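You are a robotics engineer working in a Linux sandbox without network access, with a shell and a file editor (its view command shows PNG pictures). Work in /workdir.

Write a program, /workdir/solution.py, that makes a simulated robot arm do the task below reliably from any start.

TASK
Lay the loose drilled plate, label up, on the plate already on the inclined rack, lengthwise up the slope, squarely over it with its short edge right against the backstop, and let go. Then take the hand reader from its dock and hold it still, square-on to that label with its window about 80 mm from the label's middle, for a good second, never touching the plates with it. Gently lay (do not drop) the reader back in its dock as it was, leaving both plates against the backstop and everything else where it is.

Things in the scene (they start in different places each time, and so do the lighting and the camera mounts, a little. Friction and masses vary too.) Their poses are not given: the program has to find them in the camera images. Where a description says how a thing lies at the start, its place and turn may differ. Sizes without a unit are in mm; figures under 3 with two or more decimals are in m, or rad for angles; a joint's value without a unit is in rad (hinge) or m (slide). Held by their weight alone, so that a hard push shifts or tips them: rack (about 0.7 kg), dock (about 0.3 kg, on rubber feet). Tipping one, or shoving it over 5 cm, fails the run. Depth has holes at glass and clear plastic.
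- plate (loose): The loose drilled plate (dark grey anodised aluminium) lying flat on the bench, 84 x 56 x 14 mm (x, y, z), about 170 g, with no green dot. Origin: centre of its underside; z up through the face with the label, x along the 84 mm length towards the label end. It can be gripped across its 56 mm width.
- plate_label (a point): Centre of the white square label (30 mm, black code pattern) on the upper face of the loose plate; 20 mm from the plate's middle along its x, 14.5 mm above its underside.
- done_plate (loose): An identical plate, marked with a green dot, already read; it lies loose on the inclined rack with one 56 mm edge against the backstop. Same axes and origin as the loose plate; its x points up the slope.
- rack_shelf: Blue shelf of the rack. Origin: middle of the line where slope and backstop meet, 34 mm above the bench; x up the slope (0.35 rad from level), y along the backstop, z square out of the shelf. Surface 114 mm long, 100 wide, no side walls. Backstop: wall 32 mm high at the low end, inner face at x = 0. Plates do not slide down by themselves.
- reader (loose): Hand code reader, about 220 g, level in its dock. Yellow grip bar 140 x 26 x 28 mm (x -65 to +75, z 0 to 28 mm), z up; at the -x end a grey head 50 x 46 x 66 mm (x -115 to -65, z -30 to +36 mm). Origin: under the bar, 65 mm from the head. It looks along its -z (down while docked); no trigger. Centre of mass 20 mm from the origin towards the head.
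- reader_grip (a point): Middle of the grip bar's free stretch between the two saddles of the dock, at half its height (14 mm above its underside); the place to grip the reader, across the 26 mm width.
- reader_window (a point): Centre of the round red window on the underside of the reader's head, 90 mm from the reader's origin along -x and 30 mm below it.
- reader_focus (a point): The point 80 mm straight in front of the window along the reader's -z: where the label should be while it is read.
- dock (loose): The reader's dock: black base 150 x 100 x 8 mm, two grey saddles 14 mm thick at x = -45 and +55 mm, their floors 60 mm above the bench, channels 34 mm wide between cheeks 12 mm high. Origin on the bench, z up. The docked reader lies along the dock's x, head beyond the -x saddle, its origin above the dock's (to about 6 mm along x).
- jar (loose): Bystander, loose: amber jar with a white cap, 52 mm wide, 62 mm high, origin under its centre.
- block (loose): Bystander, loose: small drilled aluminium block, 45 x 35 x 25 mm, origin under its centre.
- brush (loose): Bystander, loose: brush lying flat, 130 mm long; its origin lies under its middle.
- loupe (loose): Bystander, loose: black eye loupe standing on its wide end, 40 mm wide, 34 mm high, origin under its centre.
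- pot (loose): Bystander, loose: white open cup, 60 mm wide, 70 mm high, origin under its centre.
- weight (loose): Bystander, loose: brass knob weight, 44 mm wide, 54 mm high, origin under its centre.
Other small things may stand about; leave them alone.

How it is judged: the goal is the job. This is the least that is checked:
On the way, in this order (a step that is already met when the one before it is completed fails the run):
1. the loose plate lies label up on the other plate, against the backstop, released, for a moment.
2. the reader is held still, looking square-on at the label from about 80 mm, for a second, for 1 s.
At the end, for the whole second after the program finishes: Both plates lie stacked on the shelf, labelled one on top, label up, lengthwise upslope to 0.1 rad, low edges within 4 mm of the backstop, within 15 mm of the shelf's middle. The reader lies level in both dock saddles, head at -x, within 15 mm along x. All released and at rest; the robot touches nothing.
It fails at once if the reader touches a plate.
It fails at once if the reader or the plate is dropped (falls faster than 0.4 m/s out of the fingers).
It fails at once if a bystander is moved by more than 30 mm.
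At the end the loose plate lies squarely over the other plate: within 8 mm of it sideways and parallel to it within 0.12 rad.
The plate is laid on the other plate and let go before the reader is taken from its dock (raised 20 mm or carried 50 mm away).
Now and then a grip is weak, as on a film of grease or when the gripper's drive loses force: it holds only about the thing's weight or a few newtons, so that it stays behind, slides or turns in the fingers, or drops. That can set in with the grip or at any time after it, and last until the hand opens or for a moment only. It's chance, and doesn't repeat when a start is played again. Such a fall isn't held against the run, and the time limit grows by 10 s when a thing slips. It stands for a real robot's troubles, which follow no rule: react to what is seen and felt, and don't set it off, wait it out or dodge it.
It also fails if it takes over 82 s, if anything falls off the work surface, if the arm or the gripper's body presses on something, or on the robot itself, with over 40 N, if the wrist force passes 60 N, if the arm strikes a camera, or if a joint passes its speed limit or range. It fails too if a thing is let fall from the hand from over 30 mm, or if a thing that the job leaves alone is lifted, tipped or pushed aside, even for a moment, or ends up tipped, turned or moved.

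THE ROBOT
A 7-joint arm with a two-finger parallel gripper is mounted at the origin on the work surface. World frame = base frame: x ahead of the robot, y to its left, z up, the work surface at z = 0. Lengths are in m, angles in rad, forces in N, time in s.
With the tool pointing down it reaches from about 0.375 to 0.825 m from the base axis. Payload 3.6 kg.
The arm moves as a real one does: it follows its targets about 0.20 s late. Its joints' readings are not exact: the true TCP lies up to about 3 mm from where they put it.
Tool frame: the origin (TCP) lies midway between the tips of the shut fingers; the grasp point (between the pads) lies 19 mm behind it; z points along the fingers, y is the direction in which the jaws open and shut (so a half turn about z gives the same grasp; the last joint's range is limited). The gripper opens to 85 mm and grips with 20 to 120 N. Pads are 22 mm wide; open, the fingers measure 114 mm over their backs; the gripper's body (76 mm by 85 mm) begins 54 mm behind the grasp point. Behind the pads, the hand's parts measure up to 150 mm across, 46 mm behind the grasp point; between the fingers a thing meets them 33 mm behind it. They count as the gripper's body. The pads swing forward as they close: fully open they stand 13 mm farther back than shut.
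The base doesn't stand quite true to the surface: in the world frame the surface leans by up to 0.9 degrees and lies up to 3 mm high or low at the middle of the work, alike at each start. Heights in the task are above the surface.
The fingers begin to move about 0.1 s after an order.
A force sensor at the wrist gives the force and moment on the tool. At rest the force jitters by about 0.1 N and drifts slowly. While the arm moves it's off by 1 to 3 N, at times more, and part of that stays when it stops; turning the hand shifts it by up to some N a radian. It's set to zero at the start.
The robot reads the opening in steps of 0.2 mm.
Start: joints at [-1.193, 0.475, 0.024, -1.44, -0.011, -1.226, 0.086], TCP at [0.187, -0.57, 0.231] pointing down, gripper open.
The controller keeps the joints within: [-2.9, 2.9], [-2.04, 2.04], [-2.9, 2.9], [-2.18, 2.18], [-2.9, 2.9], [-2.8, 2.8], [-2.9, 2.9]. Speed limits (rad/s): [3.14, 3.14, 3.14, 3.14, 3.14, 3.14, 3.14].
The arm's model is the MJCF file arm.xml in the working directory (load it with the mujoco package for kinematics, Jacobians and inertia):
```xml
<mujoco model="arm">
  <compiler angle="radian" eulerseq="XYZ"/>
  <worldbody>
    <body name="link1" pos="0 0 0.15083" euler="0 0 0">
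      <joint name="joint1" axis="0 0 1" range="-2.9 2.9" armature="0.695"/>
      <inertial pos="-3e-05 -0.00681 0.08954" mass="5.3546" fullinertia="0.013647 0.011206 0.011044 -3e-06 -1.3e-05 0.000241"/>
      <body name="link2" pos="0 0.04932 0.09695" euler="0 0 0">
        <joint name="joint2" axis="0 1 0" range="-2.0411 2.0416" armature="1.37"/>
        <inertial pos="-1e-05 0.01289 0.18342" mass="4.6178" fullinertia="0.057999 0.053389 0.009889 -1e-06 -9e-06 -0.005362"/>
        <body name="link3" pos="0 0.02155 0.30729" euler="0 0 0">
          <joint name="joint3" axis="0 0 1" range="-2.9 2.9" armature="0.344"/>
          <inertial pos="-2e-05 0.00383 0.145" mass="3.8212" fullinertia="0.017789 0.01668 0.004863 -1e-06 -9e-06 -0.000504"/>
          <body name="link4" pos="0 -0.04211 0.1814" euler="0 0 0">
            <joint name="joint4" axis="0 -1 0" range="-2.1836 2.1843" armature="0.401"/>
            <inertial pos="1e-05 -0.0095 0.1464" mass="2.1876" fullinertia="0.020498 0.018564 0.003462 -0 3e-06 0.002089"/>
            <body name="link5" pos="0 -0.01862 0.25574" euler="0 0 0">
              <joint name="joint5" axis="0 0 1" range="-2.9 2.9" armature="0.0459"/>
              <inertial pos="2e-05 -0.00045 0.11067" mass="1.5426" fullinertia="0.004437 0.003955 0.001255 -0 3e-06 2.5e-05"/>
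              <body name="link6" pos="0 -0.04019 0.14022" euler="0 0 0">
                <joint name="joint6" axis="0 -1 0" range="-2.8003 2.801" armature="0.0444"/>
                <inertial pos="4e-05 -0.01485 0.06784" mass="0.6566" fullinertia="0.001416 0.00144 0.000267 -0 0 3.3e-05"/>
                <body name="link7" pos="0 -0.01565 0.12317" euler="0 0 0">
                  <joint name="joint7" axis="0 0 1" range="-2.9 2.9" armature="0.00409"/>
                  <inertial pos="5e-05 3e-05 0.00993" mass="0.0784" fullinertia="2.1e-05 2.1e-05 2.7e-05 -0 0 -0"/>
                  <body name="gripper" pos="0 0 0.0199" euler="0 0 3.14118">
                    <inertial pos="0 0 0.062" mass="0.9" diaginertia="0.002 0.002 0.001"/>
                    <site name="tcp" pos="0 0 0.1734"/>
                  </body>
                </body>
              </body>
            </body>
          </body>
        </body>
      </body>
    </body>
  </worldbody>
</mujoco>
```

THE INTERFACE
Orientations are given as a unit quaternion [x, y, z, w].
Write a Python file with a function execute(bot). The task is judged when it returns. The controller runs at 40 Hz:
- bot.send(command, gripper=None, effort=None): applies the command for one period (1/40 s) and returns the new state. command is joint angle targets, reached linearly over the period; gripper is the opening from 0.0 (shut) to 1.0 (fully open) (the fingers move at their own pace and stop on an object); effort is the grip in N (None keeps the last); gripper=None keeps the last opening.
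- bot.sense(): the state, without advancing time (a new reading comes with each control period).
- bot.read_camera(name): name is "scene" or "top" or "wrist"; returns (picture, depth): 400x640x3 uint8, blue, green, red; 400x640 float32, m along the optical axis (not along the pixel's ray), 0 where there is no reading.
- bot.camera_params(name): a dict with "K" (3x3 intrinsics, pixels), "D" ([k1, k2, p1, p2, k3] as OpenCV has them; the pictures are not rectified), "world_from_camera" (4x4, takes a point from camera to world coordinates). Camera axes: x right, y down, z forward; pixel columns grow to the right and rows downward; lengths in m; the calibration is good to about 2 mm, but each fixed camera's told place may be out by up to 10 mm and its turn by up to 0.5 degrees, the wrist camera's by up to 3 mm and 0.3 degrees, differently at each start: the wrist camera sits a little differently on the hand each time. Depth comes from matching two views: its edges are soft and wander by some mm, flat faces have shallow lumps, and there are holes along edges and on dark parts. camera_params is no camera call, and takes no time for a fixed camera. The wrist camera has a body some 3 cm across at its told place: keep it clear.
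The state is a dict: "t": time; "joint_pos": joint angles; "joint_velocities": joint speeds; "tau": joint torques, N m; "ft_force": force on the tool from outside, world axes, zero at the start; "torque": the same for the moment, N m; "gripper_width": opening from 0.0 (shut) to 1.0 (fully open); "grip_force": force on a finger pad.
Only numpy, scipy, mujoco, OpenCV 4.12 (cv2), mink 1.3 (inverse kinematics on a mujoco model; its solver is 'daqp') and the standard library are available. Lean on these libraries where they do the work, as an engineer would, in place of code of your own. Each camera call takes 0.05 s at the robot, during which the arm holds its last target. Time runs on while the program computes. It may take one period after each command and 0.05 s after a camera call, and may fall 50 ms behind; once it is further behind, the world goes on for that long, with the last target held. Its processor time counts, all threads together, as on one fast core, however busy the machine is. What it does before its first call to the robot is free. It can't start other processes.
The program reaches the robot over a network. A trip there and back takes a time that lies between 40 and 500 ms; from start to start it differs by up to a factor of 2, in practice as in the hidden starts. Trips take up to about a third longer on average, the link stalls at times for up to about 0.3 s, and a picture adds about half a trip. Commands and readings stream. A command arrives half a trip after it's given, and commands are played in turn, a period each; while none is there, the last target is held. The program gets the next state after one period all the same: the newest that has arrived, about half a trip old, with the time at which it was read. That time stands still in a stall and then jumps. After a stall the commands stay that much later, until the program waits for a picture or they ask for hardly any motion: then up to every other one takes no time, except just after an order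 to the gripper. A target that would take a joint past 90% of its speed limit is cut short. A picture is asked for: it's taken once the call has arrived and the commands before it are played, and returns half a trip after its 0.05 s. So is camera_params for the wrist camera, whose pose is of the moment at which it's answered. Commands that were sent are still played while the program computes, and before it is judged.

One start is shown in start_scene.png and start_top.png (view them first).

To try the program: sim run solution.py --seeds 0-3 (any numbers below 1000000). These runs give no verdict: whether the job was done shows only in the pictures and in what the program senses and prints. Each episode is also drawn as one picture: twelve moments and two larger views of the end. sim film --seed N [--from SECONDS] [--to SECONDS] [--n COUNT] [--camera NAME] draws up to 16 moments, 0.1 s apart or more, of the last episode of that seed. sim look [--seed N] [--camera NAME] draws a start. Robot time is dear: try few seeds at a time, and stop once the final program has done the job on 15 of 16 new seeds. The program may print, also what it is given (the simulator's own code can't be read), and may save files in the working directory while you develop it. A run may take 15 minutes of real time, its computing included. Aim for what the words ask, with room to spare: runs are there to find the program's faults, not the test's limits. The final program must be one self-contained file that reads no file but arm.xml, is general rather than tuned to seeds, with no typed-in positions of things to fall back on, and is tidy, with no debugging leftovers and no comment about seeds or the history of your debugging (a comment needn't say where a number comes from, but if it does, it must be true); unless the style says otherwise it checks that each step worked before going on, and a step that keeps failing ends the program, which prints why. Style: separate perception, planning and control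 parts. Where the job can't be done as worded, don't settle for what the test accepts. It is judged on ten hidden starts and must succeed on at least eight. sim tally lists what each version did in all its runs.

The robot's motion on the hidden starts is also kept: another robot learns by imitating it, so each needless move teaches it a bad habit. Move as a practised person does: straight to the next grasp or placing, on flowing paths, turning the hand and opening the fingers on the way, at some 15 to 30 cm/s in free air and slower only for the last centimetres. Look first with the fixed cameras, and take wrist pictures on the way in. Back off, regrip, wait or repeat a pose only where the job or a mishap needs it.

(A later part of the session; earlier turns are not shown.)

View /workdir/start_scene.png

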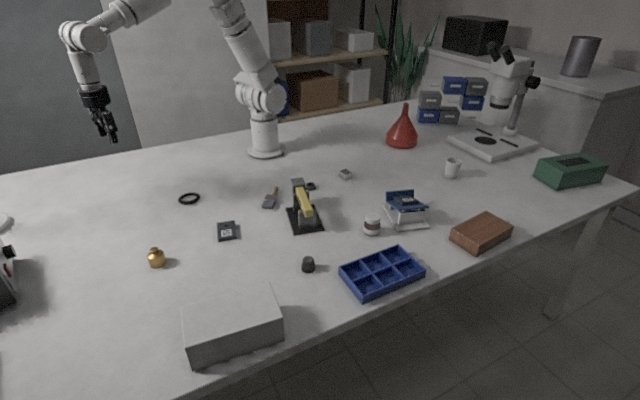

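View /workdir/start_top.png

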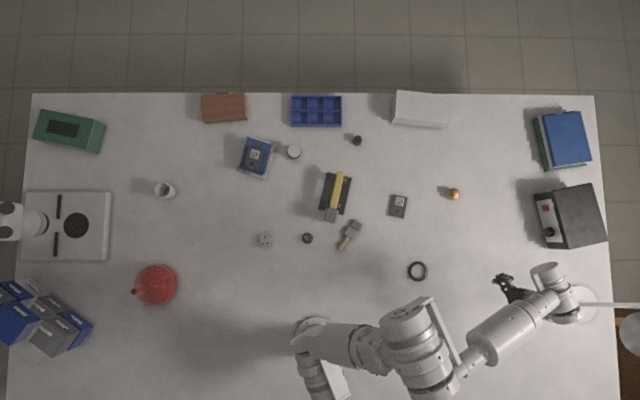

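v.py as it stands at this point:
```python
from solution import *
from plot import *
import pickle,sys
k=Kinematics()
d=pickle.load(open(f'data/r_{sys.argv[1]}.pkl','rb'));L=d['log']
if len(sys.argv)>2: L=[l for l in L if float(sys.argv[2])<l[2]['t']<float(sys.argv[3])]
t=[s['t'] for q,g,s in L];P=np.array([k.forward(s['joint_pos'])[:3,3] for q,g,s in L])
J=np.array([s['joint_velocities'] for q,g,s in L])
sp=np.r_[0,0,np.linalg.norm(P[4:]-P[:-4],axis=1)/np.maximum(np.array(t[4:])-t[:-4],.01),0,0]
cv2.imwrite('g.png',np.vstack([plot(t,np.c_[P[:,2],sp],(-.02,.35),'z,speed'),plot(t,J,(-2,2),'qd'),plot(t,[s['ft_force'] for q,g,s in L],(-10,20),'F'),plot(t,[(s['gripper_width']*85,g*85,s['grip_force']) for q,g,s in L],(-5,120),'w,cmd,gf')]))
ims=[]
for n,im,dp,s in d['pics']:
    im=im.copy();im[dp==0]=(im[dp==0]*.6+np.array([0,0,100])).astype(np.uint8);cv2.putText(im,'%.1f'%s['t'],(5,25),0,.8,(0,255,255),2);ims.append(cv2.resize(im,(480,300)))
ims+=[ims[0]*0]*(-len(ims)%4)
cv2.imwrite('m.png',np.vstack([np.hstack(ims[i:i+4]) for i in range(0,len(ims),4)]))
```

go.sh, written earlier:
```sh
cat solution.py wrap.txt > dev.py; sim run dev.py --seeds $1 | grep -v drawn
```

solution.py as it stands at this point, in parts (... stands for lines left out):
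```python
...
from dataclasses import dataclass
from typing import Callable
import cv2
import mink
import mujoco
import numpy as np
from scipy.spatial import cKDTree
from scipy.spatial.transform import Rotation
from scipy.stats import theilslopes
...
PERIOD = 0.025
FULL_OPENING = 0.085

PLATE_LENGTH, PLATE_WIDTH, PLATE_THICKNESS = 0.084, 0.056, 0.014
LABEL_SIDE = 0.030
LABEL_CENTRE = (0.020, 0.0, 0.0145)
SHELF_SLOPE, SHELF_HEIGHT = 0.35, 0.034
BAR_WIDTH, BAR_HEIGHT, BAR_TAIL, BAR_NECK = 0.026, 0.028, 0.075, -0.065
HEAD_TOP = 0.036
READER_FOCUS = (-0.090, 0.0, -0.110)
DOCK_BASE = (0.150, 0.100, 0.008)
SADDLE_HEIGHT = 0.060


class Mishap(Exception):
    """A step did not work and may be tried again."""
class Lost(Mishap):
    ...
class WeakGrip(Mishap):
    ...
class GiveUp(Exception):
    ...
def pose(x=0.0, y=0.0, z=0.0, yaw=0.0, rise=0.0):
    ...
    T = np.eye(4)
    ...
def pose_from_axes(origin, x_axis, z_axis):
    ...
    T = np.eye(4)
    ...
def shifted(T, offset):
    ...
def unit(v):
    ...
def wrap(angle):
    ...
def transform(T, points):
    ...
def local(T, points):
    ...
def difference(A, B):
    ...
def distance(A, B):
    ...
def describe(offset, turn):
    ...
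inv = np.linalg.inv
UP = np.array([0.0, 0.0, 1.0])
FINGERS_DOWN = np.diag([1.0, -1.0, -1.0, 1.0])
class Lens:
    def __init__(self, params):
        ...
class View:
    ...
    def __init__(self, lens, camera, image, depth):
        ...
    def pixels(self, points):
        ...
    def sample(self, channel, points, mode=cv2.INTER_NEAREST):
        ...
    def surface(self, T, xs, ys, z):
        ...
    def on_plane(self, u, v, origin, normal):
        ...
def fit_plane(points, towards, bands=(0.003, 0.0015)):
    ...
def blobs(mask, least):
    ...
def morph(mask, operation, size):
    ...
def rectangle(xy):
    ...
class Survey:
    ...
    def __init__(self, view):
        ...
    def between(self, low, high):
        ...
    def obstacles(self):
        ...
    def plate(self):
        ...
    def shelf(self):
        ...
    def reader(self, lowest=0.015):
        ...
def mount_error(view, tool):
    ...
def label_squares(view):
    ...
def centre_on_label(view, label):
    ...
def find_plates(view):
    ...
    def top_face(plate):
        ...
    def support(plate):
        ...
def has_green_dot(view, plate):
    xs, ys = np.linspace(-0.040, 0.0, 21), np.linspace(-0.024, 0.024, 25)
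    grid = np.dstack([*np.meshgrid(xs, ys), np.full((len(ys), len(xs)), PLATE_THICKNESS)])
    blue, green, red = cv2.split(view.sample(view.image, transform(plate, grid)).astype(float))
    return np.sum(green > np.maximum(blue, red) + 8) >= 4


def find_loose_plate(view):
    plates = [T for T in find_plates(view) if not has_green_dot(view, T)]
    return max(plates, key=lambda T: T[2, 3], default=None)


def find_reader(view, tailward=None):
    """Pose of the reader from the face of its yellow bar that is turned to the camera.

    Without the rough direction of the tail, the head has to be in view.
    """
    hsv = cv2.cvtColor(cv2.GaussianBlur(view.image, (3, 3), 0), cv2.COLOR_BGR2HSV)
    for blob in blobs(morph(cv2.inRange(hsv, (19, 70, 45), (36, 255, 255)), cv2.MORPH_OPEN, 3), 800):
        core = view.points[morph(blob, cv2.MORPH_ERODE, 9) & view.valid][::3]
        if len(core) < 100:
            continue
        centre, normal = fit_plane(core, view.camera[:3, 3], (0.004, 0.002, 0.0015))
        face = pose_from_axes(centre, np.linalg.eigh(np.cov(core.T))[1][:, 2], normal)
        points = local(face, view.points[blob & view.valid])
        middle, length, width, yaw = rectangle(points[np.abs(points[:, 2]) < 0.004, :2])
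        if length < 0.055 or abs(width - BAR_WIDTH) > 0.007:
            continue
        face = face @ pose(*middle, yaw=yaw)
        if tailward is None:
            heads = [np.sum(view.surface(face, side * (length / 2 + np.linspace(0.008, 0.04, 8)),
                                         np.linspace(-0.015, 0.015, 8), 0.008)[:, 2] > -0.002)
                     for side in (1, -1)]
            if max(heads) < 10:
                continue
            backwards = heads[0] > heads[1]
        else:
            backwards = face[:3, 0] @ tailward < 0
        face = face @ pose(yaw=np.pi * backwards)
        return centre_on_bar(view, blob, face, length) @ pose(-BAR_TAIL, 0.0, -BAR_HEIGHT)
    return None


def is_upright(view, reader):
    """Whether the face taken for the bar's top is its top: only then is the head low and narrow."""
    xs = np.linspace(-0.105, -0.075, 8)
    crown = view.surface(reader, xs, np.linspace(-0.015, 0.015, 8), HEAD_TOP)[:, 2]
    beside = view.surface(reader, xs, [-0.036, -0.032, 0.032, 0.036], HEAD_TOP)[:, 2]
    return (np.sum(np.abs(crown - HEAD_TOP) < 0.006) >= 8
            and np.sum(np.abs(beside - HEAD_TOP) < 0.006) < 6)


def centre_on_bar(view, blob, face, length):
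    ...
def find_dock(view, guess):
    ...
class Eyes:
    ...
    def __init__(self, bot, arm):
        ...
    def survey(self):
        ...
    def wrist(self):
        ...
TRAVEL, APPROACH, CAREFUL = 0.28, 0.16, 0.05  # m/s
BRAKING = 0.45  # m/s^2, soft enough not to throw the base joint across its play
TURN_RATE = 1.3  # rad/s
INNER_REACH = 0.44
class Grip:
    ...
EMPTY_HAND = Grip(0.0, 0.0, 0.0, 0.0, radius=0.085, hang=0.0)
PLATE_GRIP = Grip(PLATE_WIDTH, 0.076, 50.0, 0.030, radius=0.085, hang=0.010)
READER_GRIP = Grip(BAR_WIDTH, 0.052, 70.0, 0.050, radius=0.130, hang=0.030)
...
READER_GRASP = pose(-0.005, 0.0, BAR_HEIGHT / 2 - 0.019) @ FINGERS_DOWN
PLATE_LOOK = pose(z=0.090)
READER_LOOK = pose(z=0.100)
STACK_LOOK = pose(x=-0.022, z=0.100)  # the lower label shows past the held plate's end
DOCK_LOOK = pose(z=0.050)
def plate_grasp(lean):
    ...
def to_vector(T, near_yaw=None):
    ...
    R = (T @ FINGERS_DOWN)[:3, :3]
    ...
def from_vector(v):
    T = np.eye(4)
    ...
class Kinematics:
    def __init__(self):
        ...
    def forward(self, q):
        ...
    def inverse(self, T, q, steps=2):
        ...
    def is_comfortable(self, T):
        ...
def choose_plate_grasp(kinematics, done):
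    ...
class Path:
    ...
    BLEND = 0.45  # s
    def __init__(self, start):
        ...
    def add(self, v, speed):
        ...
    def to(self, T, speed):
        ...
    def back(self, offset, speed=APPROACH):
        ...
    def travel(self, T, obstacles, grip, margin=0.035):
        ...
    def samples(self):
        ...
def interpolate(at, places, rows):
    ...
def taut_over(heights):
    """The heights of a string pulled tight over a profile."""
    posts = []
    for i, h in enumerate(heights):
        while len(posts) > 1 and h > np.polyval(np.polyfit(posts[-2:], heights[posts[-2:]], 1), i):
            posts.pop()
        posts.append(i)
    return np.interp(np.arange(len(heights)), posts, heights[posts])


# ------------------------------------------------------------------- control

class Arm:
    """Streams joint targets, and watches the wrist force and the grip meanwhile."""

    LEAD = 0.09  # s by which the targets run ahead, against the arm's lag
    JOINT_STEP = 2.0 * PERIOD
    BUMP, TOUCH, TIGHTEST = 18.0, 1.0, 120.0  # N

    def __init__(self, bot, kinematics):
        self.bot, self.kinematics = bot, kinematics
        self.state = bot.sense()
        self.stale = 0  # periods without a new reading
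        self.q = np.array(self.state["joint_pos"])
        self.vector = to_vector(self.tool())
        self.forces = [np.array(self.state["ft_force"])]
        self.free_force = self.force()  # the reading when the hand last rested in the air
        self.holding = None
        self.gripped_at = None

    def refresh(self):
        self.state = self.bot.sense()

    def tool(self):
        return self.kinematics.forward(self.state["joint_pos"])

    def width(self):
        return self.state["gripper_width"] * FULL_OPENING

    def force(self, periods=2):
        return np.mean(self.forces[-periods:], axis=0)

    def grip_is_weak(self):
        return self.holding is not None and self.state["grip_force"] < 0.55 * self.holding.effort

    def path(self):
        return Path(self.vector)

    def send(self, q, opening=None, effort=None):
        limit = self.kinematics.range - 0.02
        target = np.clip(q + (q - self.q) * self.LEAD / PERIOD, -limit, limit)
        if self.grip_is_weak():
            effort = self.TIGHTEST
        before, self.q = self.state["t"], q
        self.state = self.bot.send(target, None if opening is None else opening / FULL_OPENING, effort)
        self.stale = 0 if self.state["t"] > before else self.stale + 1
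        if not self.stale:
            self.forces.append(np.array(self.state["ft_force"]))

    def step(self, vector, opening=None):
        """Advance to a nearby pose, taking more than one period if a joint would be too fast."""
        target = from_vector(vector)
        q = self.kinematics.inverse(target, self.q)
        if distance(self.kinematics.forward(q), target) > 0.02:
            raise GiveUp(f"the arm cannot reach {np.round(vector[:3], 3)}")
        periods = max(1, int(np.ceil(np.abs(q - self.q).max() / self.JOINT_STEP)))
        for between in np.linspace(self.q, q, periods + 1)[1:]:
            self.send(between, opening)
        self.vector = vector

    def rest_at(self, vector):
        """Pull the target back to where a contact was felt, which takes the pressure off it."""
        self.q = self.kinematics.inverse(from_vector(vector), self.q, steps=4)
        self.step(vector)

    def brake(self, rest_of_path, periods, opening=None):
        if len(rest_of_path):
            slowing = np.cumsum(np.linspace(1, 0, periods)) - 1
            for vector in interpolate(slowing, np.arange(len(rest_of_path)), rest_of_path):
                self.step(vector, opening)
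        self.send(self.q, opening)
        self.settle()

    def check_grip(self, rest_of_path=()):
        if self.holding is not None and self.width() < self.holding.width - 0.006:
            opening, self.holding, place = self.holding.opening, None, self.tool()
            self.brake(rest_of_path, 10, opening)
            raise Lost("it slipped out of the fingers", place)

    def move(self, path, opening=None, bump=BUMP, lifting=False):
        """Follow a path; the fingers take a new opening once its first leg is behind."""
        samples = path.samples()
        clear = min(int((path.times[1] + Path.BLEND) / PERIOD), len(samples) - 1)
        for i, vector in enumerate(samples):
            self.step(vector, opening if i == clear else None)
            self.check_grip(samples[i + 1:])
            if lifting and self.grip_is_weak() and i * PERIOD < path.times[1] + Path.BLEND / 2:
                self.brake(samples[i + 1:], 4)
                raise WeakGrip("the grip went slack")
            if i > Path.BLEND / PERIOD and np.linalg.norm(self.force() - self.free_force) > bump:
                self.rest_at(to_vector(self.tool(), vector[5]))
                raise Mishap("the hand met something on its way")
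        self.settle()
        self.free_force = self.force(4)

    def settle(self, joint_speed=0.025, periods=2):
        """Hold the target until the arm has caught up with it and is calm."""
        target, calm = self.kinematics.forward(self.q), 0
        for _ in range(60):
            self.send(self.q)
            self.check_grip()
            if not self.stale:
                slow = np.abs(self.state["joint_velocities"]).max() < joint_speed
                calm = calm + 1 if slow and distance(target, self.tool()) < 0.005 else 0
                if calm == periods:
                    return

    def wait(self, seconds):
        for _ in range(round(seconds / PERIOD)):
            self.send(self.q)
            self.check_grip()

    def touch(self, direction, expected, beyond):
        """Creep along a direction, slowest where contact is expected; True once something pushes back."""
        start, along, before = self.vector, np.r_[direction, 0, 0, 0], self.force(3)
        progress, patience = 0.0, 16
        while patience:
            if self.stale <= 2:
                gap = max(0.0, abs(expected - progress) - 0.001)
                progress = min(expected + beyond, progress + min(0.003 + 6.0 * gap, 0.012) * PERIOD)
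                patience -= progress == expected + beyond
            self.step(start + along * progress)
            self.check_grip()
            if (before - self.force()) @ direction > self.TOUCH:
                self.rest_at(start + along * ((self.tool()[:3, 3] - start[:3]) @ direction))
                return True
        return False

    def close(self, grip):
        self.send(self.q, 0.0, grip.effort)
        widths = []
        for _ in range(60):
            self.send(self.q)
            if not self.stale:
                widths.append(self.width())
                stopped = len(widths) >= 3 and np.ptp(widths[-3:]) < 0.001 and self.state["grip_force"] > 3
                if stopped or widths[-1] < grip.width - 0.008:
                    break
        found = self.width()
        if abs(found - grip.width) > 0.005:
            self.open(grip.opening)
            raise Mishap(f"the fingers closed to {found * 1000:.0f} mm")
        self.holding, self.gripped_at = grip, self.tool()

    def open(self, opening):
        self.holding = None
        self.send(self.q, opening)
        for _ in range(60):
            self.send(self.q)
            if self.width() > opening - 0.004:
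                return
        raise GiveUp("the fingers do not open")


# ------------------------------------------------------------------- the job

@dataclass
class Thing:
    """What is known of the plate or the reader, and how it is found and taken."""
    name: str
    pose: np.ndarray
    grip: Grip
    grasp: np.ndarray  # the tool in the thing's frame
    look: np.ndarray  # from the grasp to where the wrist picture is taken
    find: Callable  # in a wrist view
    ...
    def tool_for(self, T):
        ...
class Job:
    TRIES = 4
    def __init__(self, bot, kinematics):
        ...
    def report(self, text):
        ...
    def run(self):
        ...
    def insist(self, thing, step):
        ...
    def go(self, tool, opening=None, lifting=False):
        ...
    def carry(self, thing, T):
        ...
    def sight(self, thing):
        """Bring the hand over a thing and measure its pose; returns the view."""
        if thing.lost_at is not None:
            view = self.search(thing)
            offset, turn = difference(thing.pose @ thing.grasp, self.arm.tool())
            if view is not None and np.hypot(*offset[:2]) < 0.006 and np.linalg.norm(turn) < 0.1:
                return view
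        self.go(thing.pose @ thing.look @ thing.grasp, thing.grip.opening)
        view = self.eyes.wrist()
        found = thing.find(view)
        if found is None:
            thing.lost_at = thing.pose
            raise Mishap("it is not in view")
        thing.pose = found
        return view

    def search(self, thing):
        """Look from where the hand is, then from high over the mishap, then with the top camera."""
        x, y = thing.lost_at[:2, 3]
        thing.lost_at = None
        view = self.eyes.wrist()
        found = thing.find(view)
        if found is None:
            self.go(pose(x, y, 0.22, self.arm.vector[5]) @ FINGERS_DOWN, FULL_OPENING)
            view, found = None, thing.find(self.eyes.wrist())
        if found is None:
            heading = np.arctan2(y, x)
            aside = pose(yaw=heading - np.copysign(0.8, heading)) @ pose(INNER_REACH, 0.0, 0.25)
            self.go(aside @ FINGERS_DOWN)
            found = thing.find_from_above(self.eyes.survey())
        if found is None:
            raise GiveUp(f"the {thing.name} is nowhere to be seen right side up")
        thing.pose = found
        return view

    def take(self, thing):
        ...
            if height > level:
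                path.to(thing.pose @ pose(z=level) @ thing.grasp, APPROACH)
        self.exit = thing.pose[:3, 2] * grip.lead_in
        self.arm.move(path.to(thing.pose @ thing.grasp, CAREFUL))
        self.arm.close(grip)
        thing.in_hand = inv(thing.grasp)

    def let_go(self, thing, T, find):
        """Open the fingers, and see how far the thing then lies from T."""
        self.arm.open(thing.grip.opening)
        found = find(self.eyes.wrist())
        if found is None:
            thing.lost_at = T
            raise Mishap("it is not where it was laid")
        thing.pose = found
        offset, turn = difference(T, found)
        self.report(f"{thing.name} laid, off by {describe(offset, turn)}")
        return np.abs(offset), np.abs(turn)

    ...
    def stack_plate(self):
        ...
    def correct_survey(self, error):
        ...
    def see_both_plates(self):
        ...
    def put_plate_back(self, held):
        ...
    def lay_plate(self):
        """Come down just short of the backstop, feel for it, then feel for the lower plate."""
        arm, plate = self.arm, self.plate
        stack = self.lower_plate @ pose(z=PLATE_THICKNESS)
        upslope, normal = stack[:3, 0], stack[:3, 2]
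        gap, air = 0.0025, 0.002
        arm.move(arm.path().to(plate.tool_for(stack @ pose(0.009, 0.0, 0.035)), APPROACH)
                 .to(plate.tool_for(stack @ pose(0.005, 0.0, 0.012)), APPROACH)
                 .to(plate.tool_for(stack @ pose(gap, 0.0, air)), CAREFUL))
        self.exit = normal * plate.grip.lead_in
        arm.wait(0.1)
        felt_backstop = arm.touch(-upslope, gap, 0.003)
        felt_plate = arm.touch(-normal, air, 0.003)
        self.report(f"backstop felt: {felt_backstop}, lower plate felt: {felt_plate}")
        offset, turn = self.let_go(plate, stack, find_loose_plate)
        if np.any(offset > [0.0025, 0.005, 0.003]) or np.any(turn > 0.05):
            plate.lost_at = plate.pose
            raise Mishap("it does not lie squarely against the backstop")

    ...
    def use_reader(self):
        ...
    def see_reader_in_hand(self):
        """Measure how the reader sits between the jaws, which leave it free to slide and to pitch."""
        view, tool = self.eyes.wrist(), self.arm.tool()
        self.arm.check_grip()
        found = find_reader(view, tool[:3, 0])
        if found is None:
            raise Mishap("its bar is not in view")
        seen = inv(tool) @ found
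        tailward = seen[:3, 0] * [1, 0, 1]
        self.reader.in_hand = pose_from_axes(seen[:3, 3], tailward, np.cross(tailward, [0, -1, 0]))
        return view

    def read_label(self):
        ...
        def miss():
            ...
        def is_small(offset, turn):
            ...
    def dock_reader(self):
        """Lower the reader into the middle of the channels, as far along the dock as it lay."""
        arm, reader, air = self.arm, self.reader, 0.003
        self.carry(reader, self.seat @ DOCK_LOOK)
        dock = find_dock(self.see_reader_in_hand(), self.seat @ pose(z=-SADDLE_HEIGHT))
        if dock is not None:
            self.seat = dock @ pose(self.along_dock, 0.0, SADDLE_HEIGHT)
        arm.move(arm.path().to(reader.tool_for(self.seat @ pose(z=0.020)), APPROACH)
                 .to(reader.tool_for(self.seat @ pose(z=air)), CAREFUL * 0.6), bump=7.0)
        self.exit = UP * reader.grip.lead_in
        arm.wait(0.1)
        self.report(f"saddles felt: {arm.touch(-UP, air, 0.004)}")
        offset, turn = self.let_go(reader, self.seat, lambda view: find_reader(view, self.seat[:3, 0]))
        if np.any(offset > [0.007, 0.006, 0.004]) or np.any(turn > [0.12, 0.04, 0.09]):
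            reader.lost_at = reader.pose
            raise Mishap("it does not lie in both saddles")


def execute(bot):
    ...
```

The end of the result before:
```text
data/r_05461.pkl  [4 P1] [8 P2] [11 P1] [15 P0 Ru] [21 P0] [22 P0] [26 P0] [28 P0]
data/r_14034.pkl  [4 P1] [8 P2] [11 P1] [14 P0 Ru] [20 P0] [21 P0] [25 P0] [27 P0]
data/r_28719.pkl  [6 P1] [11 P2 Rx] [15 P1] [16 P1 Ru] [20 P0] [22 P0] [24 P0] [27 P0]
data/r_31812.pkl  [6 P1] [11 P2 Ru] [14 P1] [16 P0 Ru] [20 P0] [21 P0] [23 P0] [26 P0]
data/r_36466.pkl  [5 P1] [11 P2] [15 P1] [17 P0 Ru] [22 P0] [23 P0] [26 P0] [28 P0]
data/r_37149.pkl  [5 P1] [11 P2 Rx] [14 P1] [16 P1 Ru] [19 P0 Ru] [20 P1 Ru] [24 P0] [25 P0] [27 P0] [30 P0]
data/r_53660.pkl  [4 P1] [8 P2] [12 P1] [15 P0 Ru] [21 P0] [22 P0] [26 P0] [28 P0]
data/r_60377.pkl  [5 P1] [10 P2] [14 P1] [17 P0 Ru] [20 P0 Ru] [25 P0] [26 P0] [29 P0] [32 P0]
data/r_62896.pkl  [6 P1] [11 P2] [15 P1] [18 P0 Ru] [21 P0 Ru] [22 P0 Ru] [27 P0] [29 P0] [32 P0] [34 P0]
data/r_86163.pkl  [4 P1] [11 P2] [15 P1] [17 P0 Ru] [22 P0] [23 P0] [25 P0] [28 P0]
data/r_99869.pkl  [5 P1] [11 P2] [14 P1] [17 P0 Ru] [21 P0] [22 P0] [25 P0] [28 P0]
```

```bash
cd /workdir; python - <<'E'
s=open('solution.py').read()
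def rep(a,b):
    global s
    assert s.count(a)==1,(s.count(a),a)
    s=s.replace(a,b)
rep('''def find_reader(view, tailward=None):
    """Pose of the reader from the face of its yellow bar that is turned to the camera.

    Without the rough direction of the tail, the head has to be in view.
    """''','''def find_reader(view, expected):
    """Pose of the reader from the face of its yellow bar that is turned to the camera.

    The head tells the two ends apart; if it is out of view, the bar has to be about where expected.
    """''')
rep('''        if tailward is None:
            heads = [np.sum(view.surface(face, side * (length / 2 + np.linspace(0.008, 0.04, 8)),
                                         np.linspace(-0.015, 0.015, 8), 0.008)[:, 2] > -0.002)
                     for side in (1, -1)]
            if max(heads) < 10:
                continue
            backwards = heads[0] > heads[1]
        else:
            backwards = face[:3, 0] @ tailward < 0
''','''        alignment = face[:3, 0] @ expected[:3, 0]
        heads = []
        for side in (1, -1):
            rise = view.surface(face, side * (length / 2 + np.linspace(0.008, 0.04, 8)),
                                np.linspace(-0.015, 0.015, 8), HEAD_TOP - BAR_HEIGHT)[:, 2]
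            heads.append(np.sum((rise > 0.003) & (rise < 0.035)))
        if length > 0.125 and max(heads) >= 10:
            backwards = heads[0] > heads[1]
        elif abs(alignment) > 0.5 and abs(local(expected, face[:3, 3])[1]) < 0.02:
            backwards = alignment < 0
        else:
            continue
''')
rep('''    return (np.sum(np.abs(crown - HEAD_TOP) < 0.006) >= 8
            and np.sum(np.abs(beside - HEAD_TOP) < 0.006) < 6)
''','''    on_its_back = np.sum(np.abs(crown - BAR_HEIGHT + READER_WINDOW_Z) < 0.005) >= 16
    on_its_side = np.sum(np.abs(beside - HEAD_TOP) < 0.006) >= 6
    return not (on_its_back or on_its_side)
''')
rep("HEAD_TOP = 0.036\n","HEAD_TOP, HEAD_BOTTOM = 0.036, -0.030\n")
s=s.replace("READER_WINDOW_Z","HEAD_BOTTOM")
rep('''def find_loose_plate(view):
    plates = [T for T in find_plates(view) if not has_green_dot(view, T)]
    return max(plates, key=lambda T: T[2, 3], default=None)
''','''def find_loose_plate(view, expected):
    plates = [T for T in find_plates(view) if not has_green_dot(view, T)]
    return min(plates, key=lambda T: distance(T, expected), default=None)
''')
s=s.replace("thing.find(view)","thing.find(view, thing.pose)").replace("thing.find(self.eyes.wrist())","thing.find(self.eyes.wrist(), thing.pose)")
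rep("def let_go(self, thing, T, find):","def let_go(self, thing, T):")
rep("found = find(self.eyes.wrist())","found = thing.find(self.eyes.wrist(), T)")
rep("stack, find_loose_plate)","stack)")
rep(", lambda view: find_reader(view, self.seat[:3, 0]))",")")
rep("find_reader(view, tool[:3, 0])","find_reader(view, tool @ self.reader.in_hand)")
rep("# in a wrist view","# in a wrist view, given where it is expected")
open('solution.py','w').write(s)
E
cat > inj1.txt <<'E'
# weak at lift-off (faked reading, first grip of each thing), then a short loosening of the reader in the air
_st=dict(n=0,k=None,closes=0)
_send=_Bot.send
def _s(s,q,g=None,e=None):
    if g==0.0: _st['closes']+=1;_st['k']=0
    elif g is not None: _st['k']=None
    if _st['k'] is not None: _st['k']+=1
    k=_st['k']
    if _st['closes']==4 and k is not None:
        if k==70: g=26.0/85
        if k==70+LOOSE: g=0.
    r=dict(_send(s,q,g,e))
    if _st['closes'] in(1,3) and k is not None and r['grip_force']>3:
        _st['n']+=1
        if _st['n']>11: r['grip_force']*=.25
    else: _st['n']=0
    return r
_Bot.send=_s
LOOSE=5
E
cat > inj2.txt <<'E'
# lay each thing on the bench in mid carry, go back up, and report it lost
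_carry=Job.carry;_done=set()
def _c(self,thing,T):
    if thing.name in _done: return _carry(self,thing,T)
    _done.add(thing.name);arm=self.arm
    mid=(T[:2,3]+thing.pose[:2,3])/2;best=None;tree=cKDTree(self.obstacles[:,:2])
    yaw=np.arctan2(mid[1],mid[0])+(.7 if thing.name=='reader' else 2.)
    for x in np.arange(.45,.75,.01):
        for y in np.arange(-.45,.45,.01):
            if not .5<np.hypot(x,y)<.72: continue
            c=min(tree.query([(x+a*np.cos(yaw),y+a*np.sin(yaw)) for a in ((-.1,-.05,0,.06) if thing.name=='reader' else (0,))])[0].min(),.085)
            sc=c*20-np.hypot(x-mid[0],y-mid[1])
            if best is None or sc>best[0]: best=(sc,x,y)
    _,x,y=best
    S=pose(x,y,.016+.008,yaw,-.21) if thing.name=='reader' else pose(x,y,.008,yaw)
    self.go(thing.tool_for(pose(z=.03)@S));arm.move(arm.path().to(thing.tool_for(S),.05));print('laid',arm.touch(-UP,.008,.008));arm.open(thing.grip.opening)
    self.exit=UP*.05;self.go(pose(x,y+.12*np.sign(T[1,3]-y),.17,yaw-.7)@FINGERS_DOWN)
    raise Lost('FAKE loss',pose(x-.02,y-.03,.15))
Job.carry=_c
E
cat > gi.sh <<'E'
cat solution.py wrap.txt $1 > dev.py; sim run dev.py --seeds $2 | grep -v drawn
E
bash gi.sh inj1.txt 3; bash gi.sh inj2.txt 4-5
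```

```text
seed 3: ran (31.54 s, 0.12 s of it while the program computed)
  peaks (forces smoothed over 0.04 s; joint_speed as a share of its limit): {'wrist_N': 19.64, 'joint_speed': 0.62}
  printed:
      9.5 s  plate: the grip went slack
     16.3 s  backstop felt: True, lower plate felt: True
     16.9 s  plate laid, off by [-0.2 -0.   0.6] mm, [-0.001  0.009 -0.001] rad
     23.8 s  reader: the grip went slack
     27.2 s  reader: it slipped out of the fingers
    stopped: the reader lies on its side or back
    tag 11809
1 run
seed 4: ran (57.59 s, 0.06 s of it while the program computed)
  peaks (forces smoothed over 0.04 s; joint_speed as a share of its limit): {'wrist_N': 16.51, 'joint_speed': 0.44}
  printed:
    laid True
     14.3 s  plate: FAKE loss
     24.6 s  backstop felt: True, lower plate felt: True
     25.2 s  plate laid, off by [-1.   0.6  1. ] mm, [0.002 0.007 0.002] rad
    laid True
     38.4 s  reader: FAKE loss
     44.5 s  reader: the grip went slack
     49.7 s  label read, focus off by [ 0.5 -0.2  0.2] mm, [-0.    -0.001 -0.   ] rad
     54.4 s  saddles felt: True
     55.0 s  reader laid, off by [0.1 0.1 0.2] mm, [ 0.001  0.011 -0.001] rad
     56.1 s  done
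    tag 55288
seed 5: ran (50.71 s, 0.06 s of it while the program computed)
  peaks (forces smoothed over 0.04 s; joint_speed as a share of its limit): {'wrist_N': 14.5, 'joint_speed': 0.36}
  printed:
    laid True
     12.4 s  plate: FAKE loss
     22.5 s  backstop felt: True, lower plate felt: True
     23.0 s  plate laid, off by [-0.3  0.   0. ] mm, [ 0.003  0.006 -0.001] rad
    laid True
     35.5 s  reader: FAKE loss
     42.7 s  label read, focus off by [ 1.2 -0.1  0.3] mm, [ 0.     0.003 -0.   ] rad
     47.8 s  saddles felt: True
     48.3 s  reader laid, off by [ 0.2 -0.1  0.3] mm, [-0.007  0.008 -0.009] rad
     49.3 s  done
    tag 56437
2 run
```

```bash
cd /workdir; python v.py 55288 42 50; cp g.png g1.png; python v.py 11809; sim film --seed 3 --from 26.0 --to 27.5 --n 16 --camera wrist
```

View /workdir/m.png

View /workdir/g1.png

View /workdir/pics/part_3_3.png

```text
picture: /workdir/pics/part_3_3.png
```

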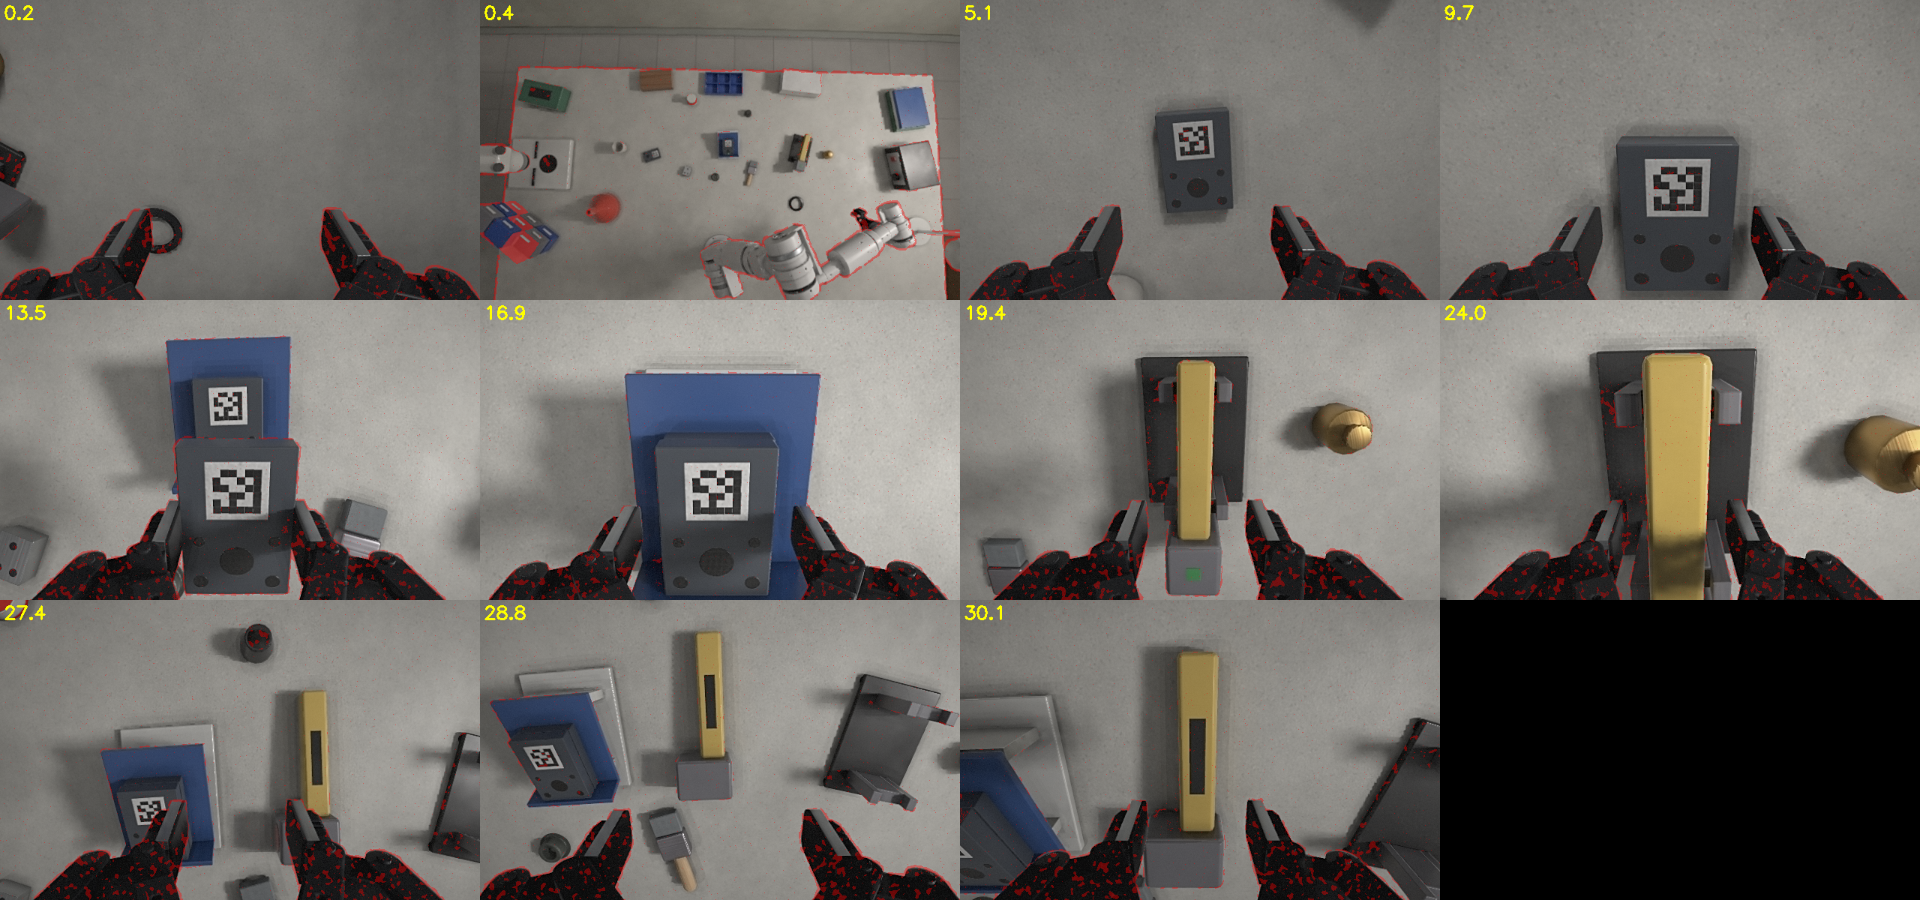

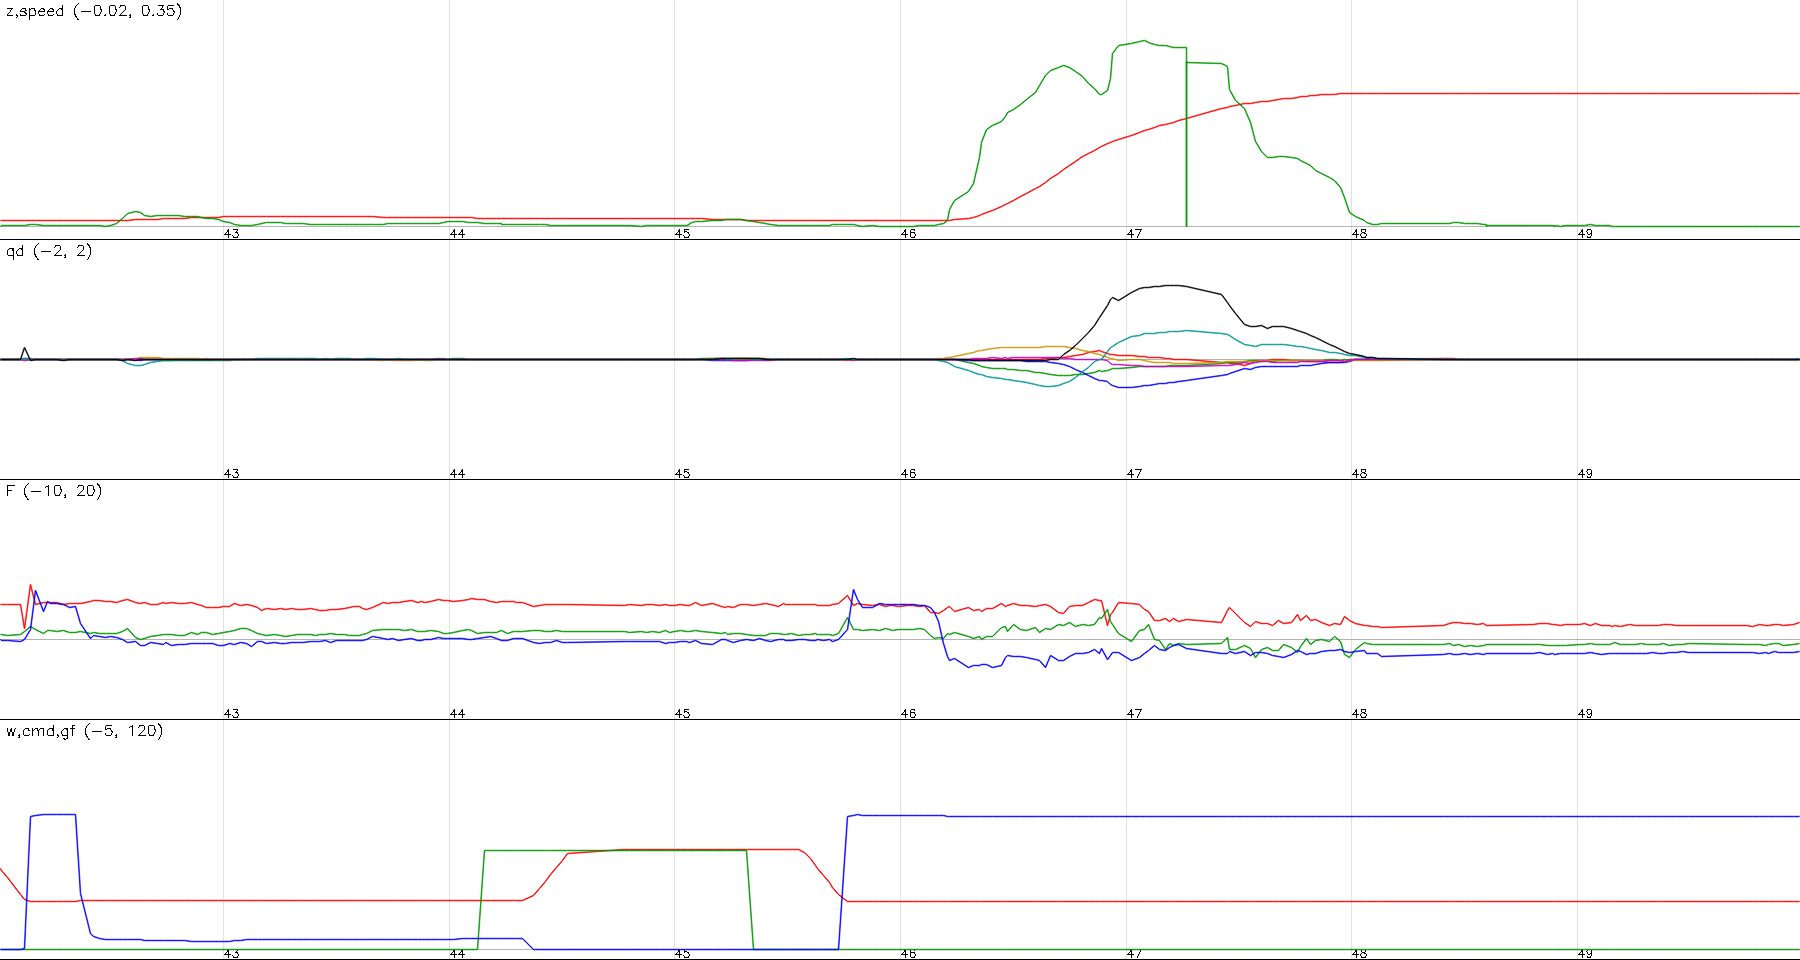

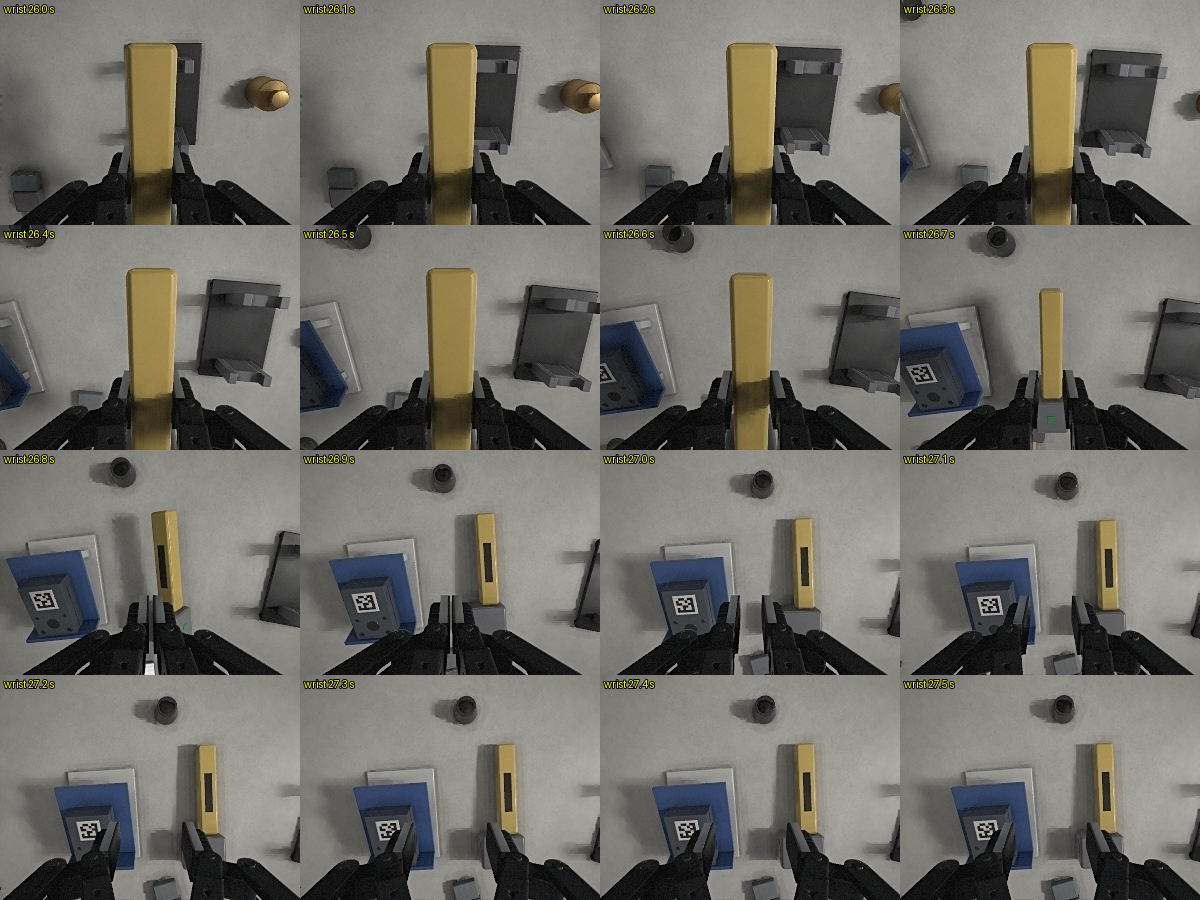

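```bash
cd /workdir; python - <<'E'
s=open('solution.py').read()
def rep(a,b):
    global s
    assert s.count(a)==1,(s.count(a),a)
    s=s.replace(a,b)
rep('''        if self.grip_is_weak():
            effort = self.TIGHTEST
''','')
rep("BUMP, TOUCH, TIGHTEST = 18.0, 1.0, 120.0","BUMP, TOUCH = 18.0, 1.0")
open('solution.py','w').write(s)
E
cat >> wrap.txt <<'E'
    ev=[];prev=False;t0=None
    for q,g,s in b.log:
        if g>0: t0=None
        elif t0 is None and s['grip_force']>40: t0=s['t']
        w=t0 is not None and s['grip_force']<30
        if w and not prev: ev.append((round(s['t'],1),round(s['t']-t0,2),round(s['grip_force'])))
        prev=w
    if ev: print('WEAK (t, since grip, N)',ev)
E
bash go.sh 20-31
```

```text
seed 20: ran (33.55 s, 0.05 s of it while the program computed)
  peaks (forces smoothed over 0.04 s; joint_speed as a share of its limit): {'wrist_N': 17.12, 'joint_speed': 0.32}
  printed:
     11.5 s  backstop felt: True, lower plate felt: True
     12.1 s  plate laid, off by [-0.2 -0.2  0.7] mm, [ 0.004  0.006 -0.003] rad
     23.9 s  label read, focus off by [-1.1 -0.3  0.9] mm, [-0.     0.012 -0.   ] rad
     30.1 s  saddles felt: True
     31.0 s  reader laid, off by [0.1 0.1 0. ] mm, [0.005 0.011 0.004] rad
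     32.1 s  done
    tag 82377
seed 21: ran (27.57 s, 0.05 s of it while the program computed)
  peaks (forces smoothed over 0.04 s; joint_speed as a share of its limit): {'wrist_N': 11.81, 'joint_speed': 0.33}
  printed:
     10.6 s  backstop felt: True, lower plate felt: True
     11.2 s  plate laid, off by [-0.8  0.3  0.9] mm, [-0.     0.009  0.   ] rad
     19.9 s  label read, focus off by [-1.1 -0.3  0.8] mm, [-0.     0.008 -0.   ] rad
     24.6 s  saddles felt: True
     25.1 s  reader laid, off by [-0.1  0.2  0.3] mm, [-0.009  0.008  0.007] rad
     26.2 s  done
    tag 74227
seed 22: ran (33.15 s, 0.05 s of it while the program computed)
  peaks (forces smoothed over 0.04 s; joint_speed as a share of its limit): {'wrist_N': 13.41, 'joint_speed': 0.27}
  printed:
     12.9 s  backstop felt: True, lower plate felt: True
     13.6 s  plate laid, off by [-0.6  0.4  0.9] mm, [ 0.005  0.009 -0.003] rad
     24.4 s  label read, focus off by [-1.2  0.5  1.2] mm, [ 0.     0.009 -0.   ] rad
     29.9 s  saddles felt: True
     30.6 s  reader laid, off by [-0.  -0.   0.6] mm, [-0.004  0.009  0.002] rad
     31.7 s  done
    tag 74790
seed 23: ran (27.88 s, 0.05 s of it while the program computed)
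  peaks (forces smoothed over 0.04 s; joint_speed as a share of its limit): {'wrist_N': 10.75, 'joint_speed': 0.25}
  printed:
     11.0 s  backstop felt: True, lower plate felt: True
     11.4 s  plate laid, off by [ 0.1 -0.1  0.7] mm, [0.003 0.004 0.   ] rad
     20.7 s  label read, focus off by [-0.1  0.1  0. ] mm, [0. 0. 0.] rad
     24.9 s  saddles felt: True
     25.4 s  reader laid, off by [-0.2 -0.   0.1] mm, [-0.002  0.013 -0.001] rad
     26.5 s  done
    tag 79396
seed 24: ran (26.56 s)
  peaks (forces smoothed over 0.04 s; joint_speed as a share of its limit): {'wrist_N': 10.47, 'joint_speed': 0.48}
  printed:
     11.4 s  backstop felt: True, lower plate felt: True
     11.9 s  plate laid, off by [-0.3 -0.7  1. ] mm, [-0.004  0.001  0.001] rad
     19.5 s  label read, focus off by [ 0.1 -0.2  1. ] mm, [-0.     0.007 -0.   ] rad
     23.6 s  saddles felt: True
     24.1 s  reader laid, off by [-0.1  0.2  0.6] mm, [0.002 0.007 0.   ] rad
     25.2 s  done
    tag 58321
seed 25: ran (2.68 s, 0.05 s of it while the program computed)
  peaks (forces smoothed over 0.04 s; joint_speed as a share of its limit): {'wrist_N': 0.07, 'joint_speed': 0.0}
  printed:
    stopped: the top camera does not show plate, rack and reader
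    tag 21177
seed 26: ran (29.92 s)
  peaks (forces smoothed over 0.04 s; joint_speed as a share of its limit): {'wrist_N': 12.09, 'joint_speed': 0.37}
  printed:
     12.8 s  backstop felt: True, lower plate felt: True
     13.5 s  plate laid, off by [ 0.1 -0.1  0.7] mm, [-0.006  0.001  0.001] rad
     22.2 s  label read, focus off by [-0.8  0.1  0.7] mm, [ 0.    0.01 -0.  ] rad
     26.7 s  saddles felt: True
     27.4 s  reader laid, off by [-0.1  0.4  0.2] mm, [-0.001  0.01   0.   ] rad
     28.5 s  done
    tag 86130
seed 27: ran (28.87 s, 0.05 s of it while the program computed)
  peaks (forces smoothed over 0.04 s; joint_speed as a share of its limit): {'wrist_N': 10.23, 'joint_speed': 0.37}
  printed:
     11.7 s  backstop felt: True, lower plate felt: True
     12.2 s  plate laid, off by [ 0.3 -1.9  0.7] mm, [-0.003  0.004 -0.001] rad
     21.2 s  label read, focus off by [-0.6 -0.4  0.8] mm, [-0.     0.007 -0.   ] rad
     25.9 s  saddles felt: True
     26.4 s  reader laid, off by [-0.2 -0.3  0.5] mm, [-0.008  0.008 -0.003] rad
     27.5 s  done
    tag 83031
seed 28: ran (27.02 s, 0.05 s of it while the program computed)
  peaks (forces smoothed over 0.04 s; joint_speed as a share of its limit): {'wrist_N': 11.56, 'joint_speed': 0.58}
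  printed:
     11.5 s  backstop felt: True, lower plate felt: True
     12.1 s  plate laid, off by [-0.8  0.2  1. ] mm, [ 0.007  0.012 -0.001] rad
     19.9 s  label read, focus off by [ 0.4 -3.6 -0. ] mm, [-0.002  0.005 -0.005] rad
     23.9 s  saddles felt: True
     24.5 s  reader laid, off by [-0.2  0.3  0.4] mm, [-0.002  0.004  0.001] rad
     25.6 s  done
    tag 53688
seed 29: ran (28.17 s)
  peaks (forces smoothed over 0.04 s; joint_speed as a share of its limit): {'wrist_N': 11.9, 'joint_speed': 0.39}
  printed:
     11.6 s  backstop felt: True, lower plate felt: True
     12.2 s  plate laid, off by [-0.2  0.1  1.2] mm, [-0.004 -0.    -0.001] rad
     20.4 s  label read, focus off by [-1.  -0.7  0.9] mm, [-0.     0.009 -0.   ] rad
     25.0 s  saddles felt: True
     25.6 s  reader laid, off by [0.  0.5 0.4] mm, [-0.001  0.009  0.005] rad
     26.8 s  done
    tag 34288
seed 30: ran (34.53 s)
  peaks (forces smoothed over 0.04 s; joint_speed as a share of its limit): {'wrist_N': 14.28, 'joint_speed': 0.47}
  printed:
     12.6 s  backstop felt: True, lower plate felt: True
     13.2 s  plate laid, off by [-0.9  0.3  0.6] mm, [-0.004  0.009 -0.001] rad
     20.1 s  reader: the grip went slack
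     26.3 s  label read, focus off by [ 0.2  0.2 -0.1] mm, [ 0.    -0.001  0.   ] rad
     31.5 s  saddles felt: True
     32.1 s  reader laid, off by [ 0.  -0.1  0.6] mm, [-0.004  0.004  0.   ] rad
     33.1 s  done
    tag 66220
    WEAK (t, since grip, N) [(18.4, 0.16, 28)]
seed 31: ran (29.72 s)
  peaks (forces smoothed over 0.04 s; joint_speed as a share of its limit): {'wrist_N': 13.66, 'joint_speed': 0.28}
  printed:
     13.6 s  backstop felt: True, lower plate felt: True
     14.4 s  plate laid, off by [-0.1 -0.2  0.1] mm, [0.003 0.007 0.002] rad
     22.3 s  label read, focus off by [-1.3 -0.3  0.6] mm, [-0.    0.01 -0.  ] rad
     26.6 s  saddles felt: True
     27.2 s  reader laid, off by [-0.   0.2  0.1] mm, [-0.008  0.009 -0.   ] rad
     28.3 s  done
    tag 92991
    WEAK (t, since grip, N) [(8.8, 1.91, 18)]
12 run
```

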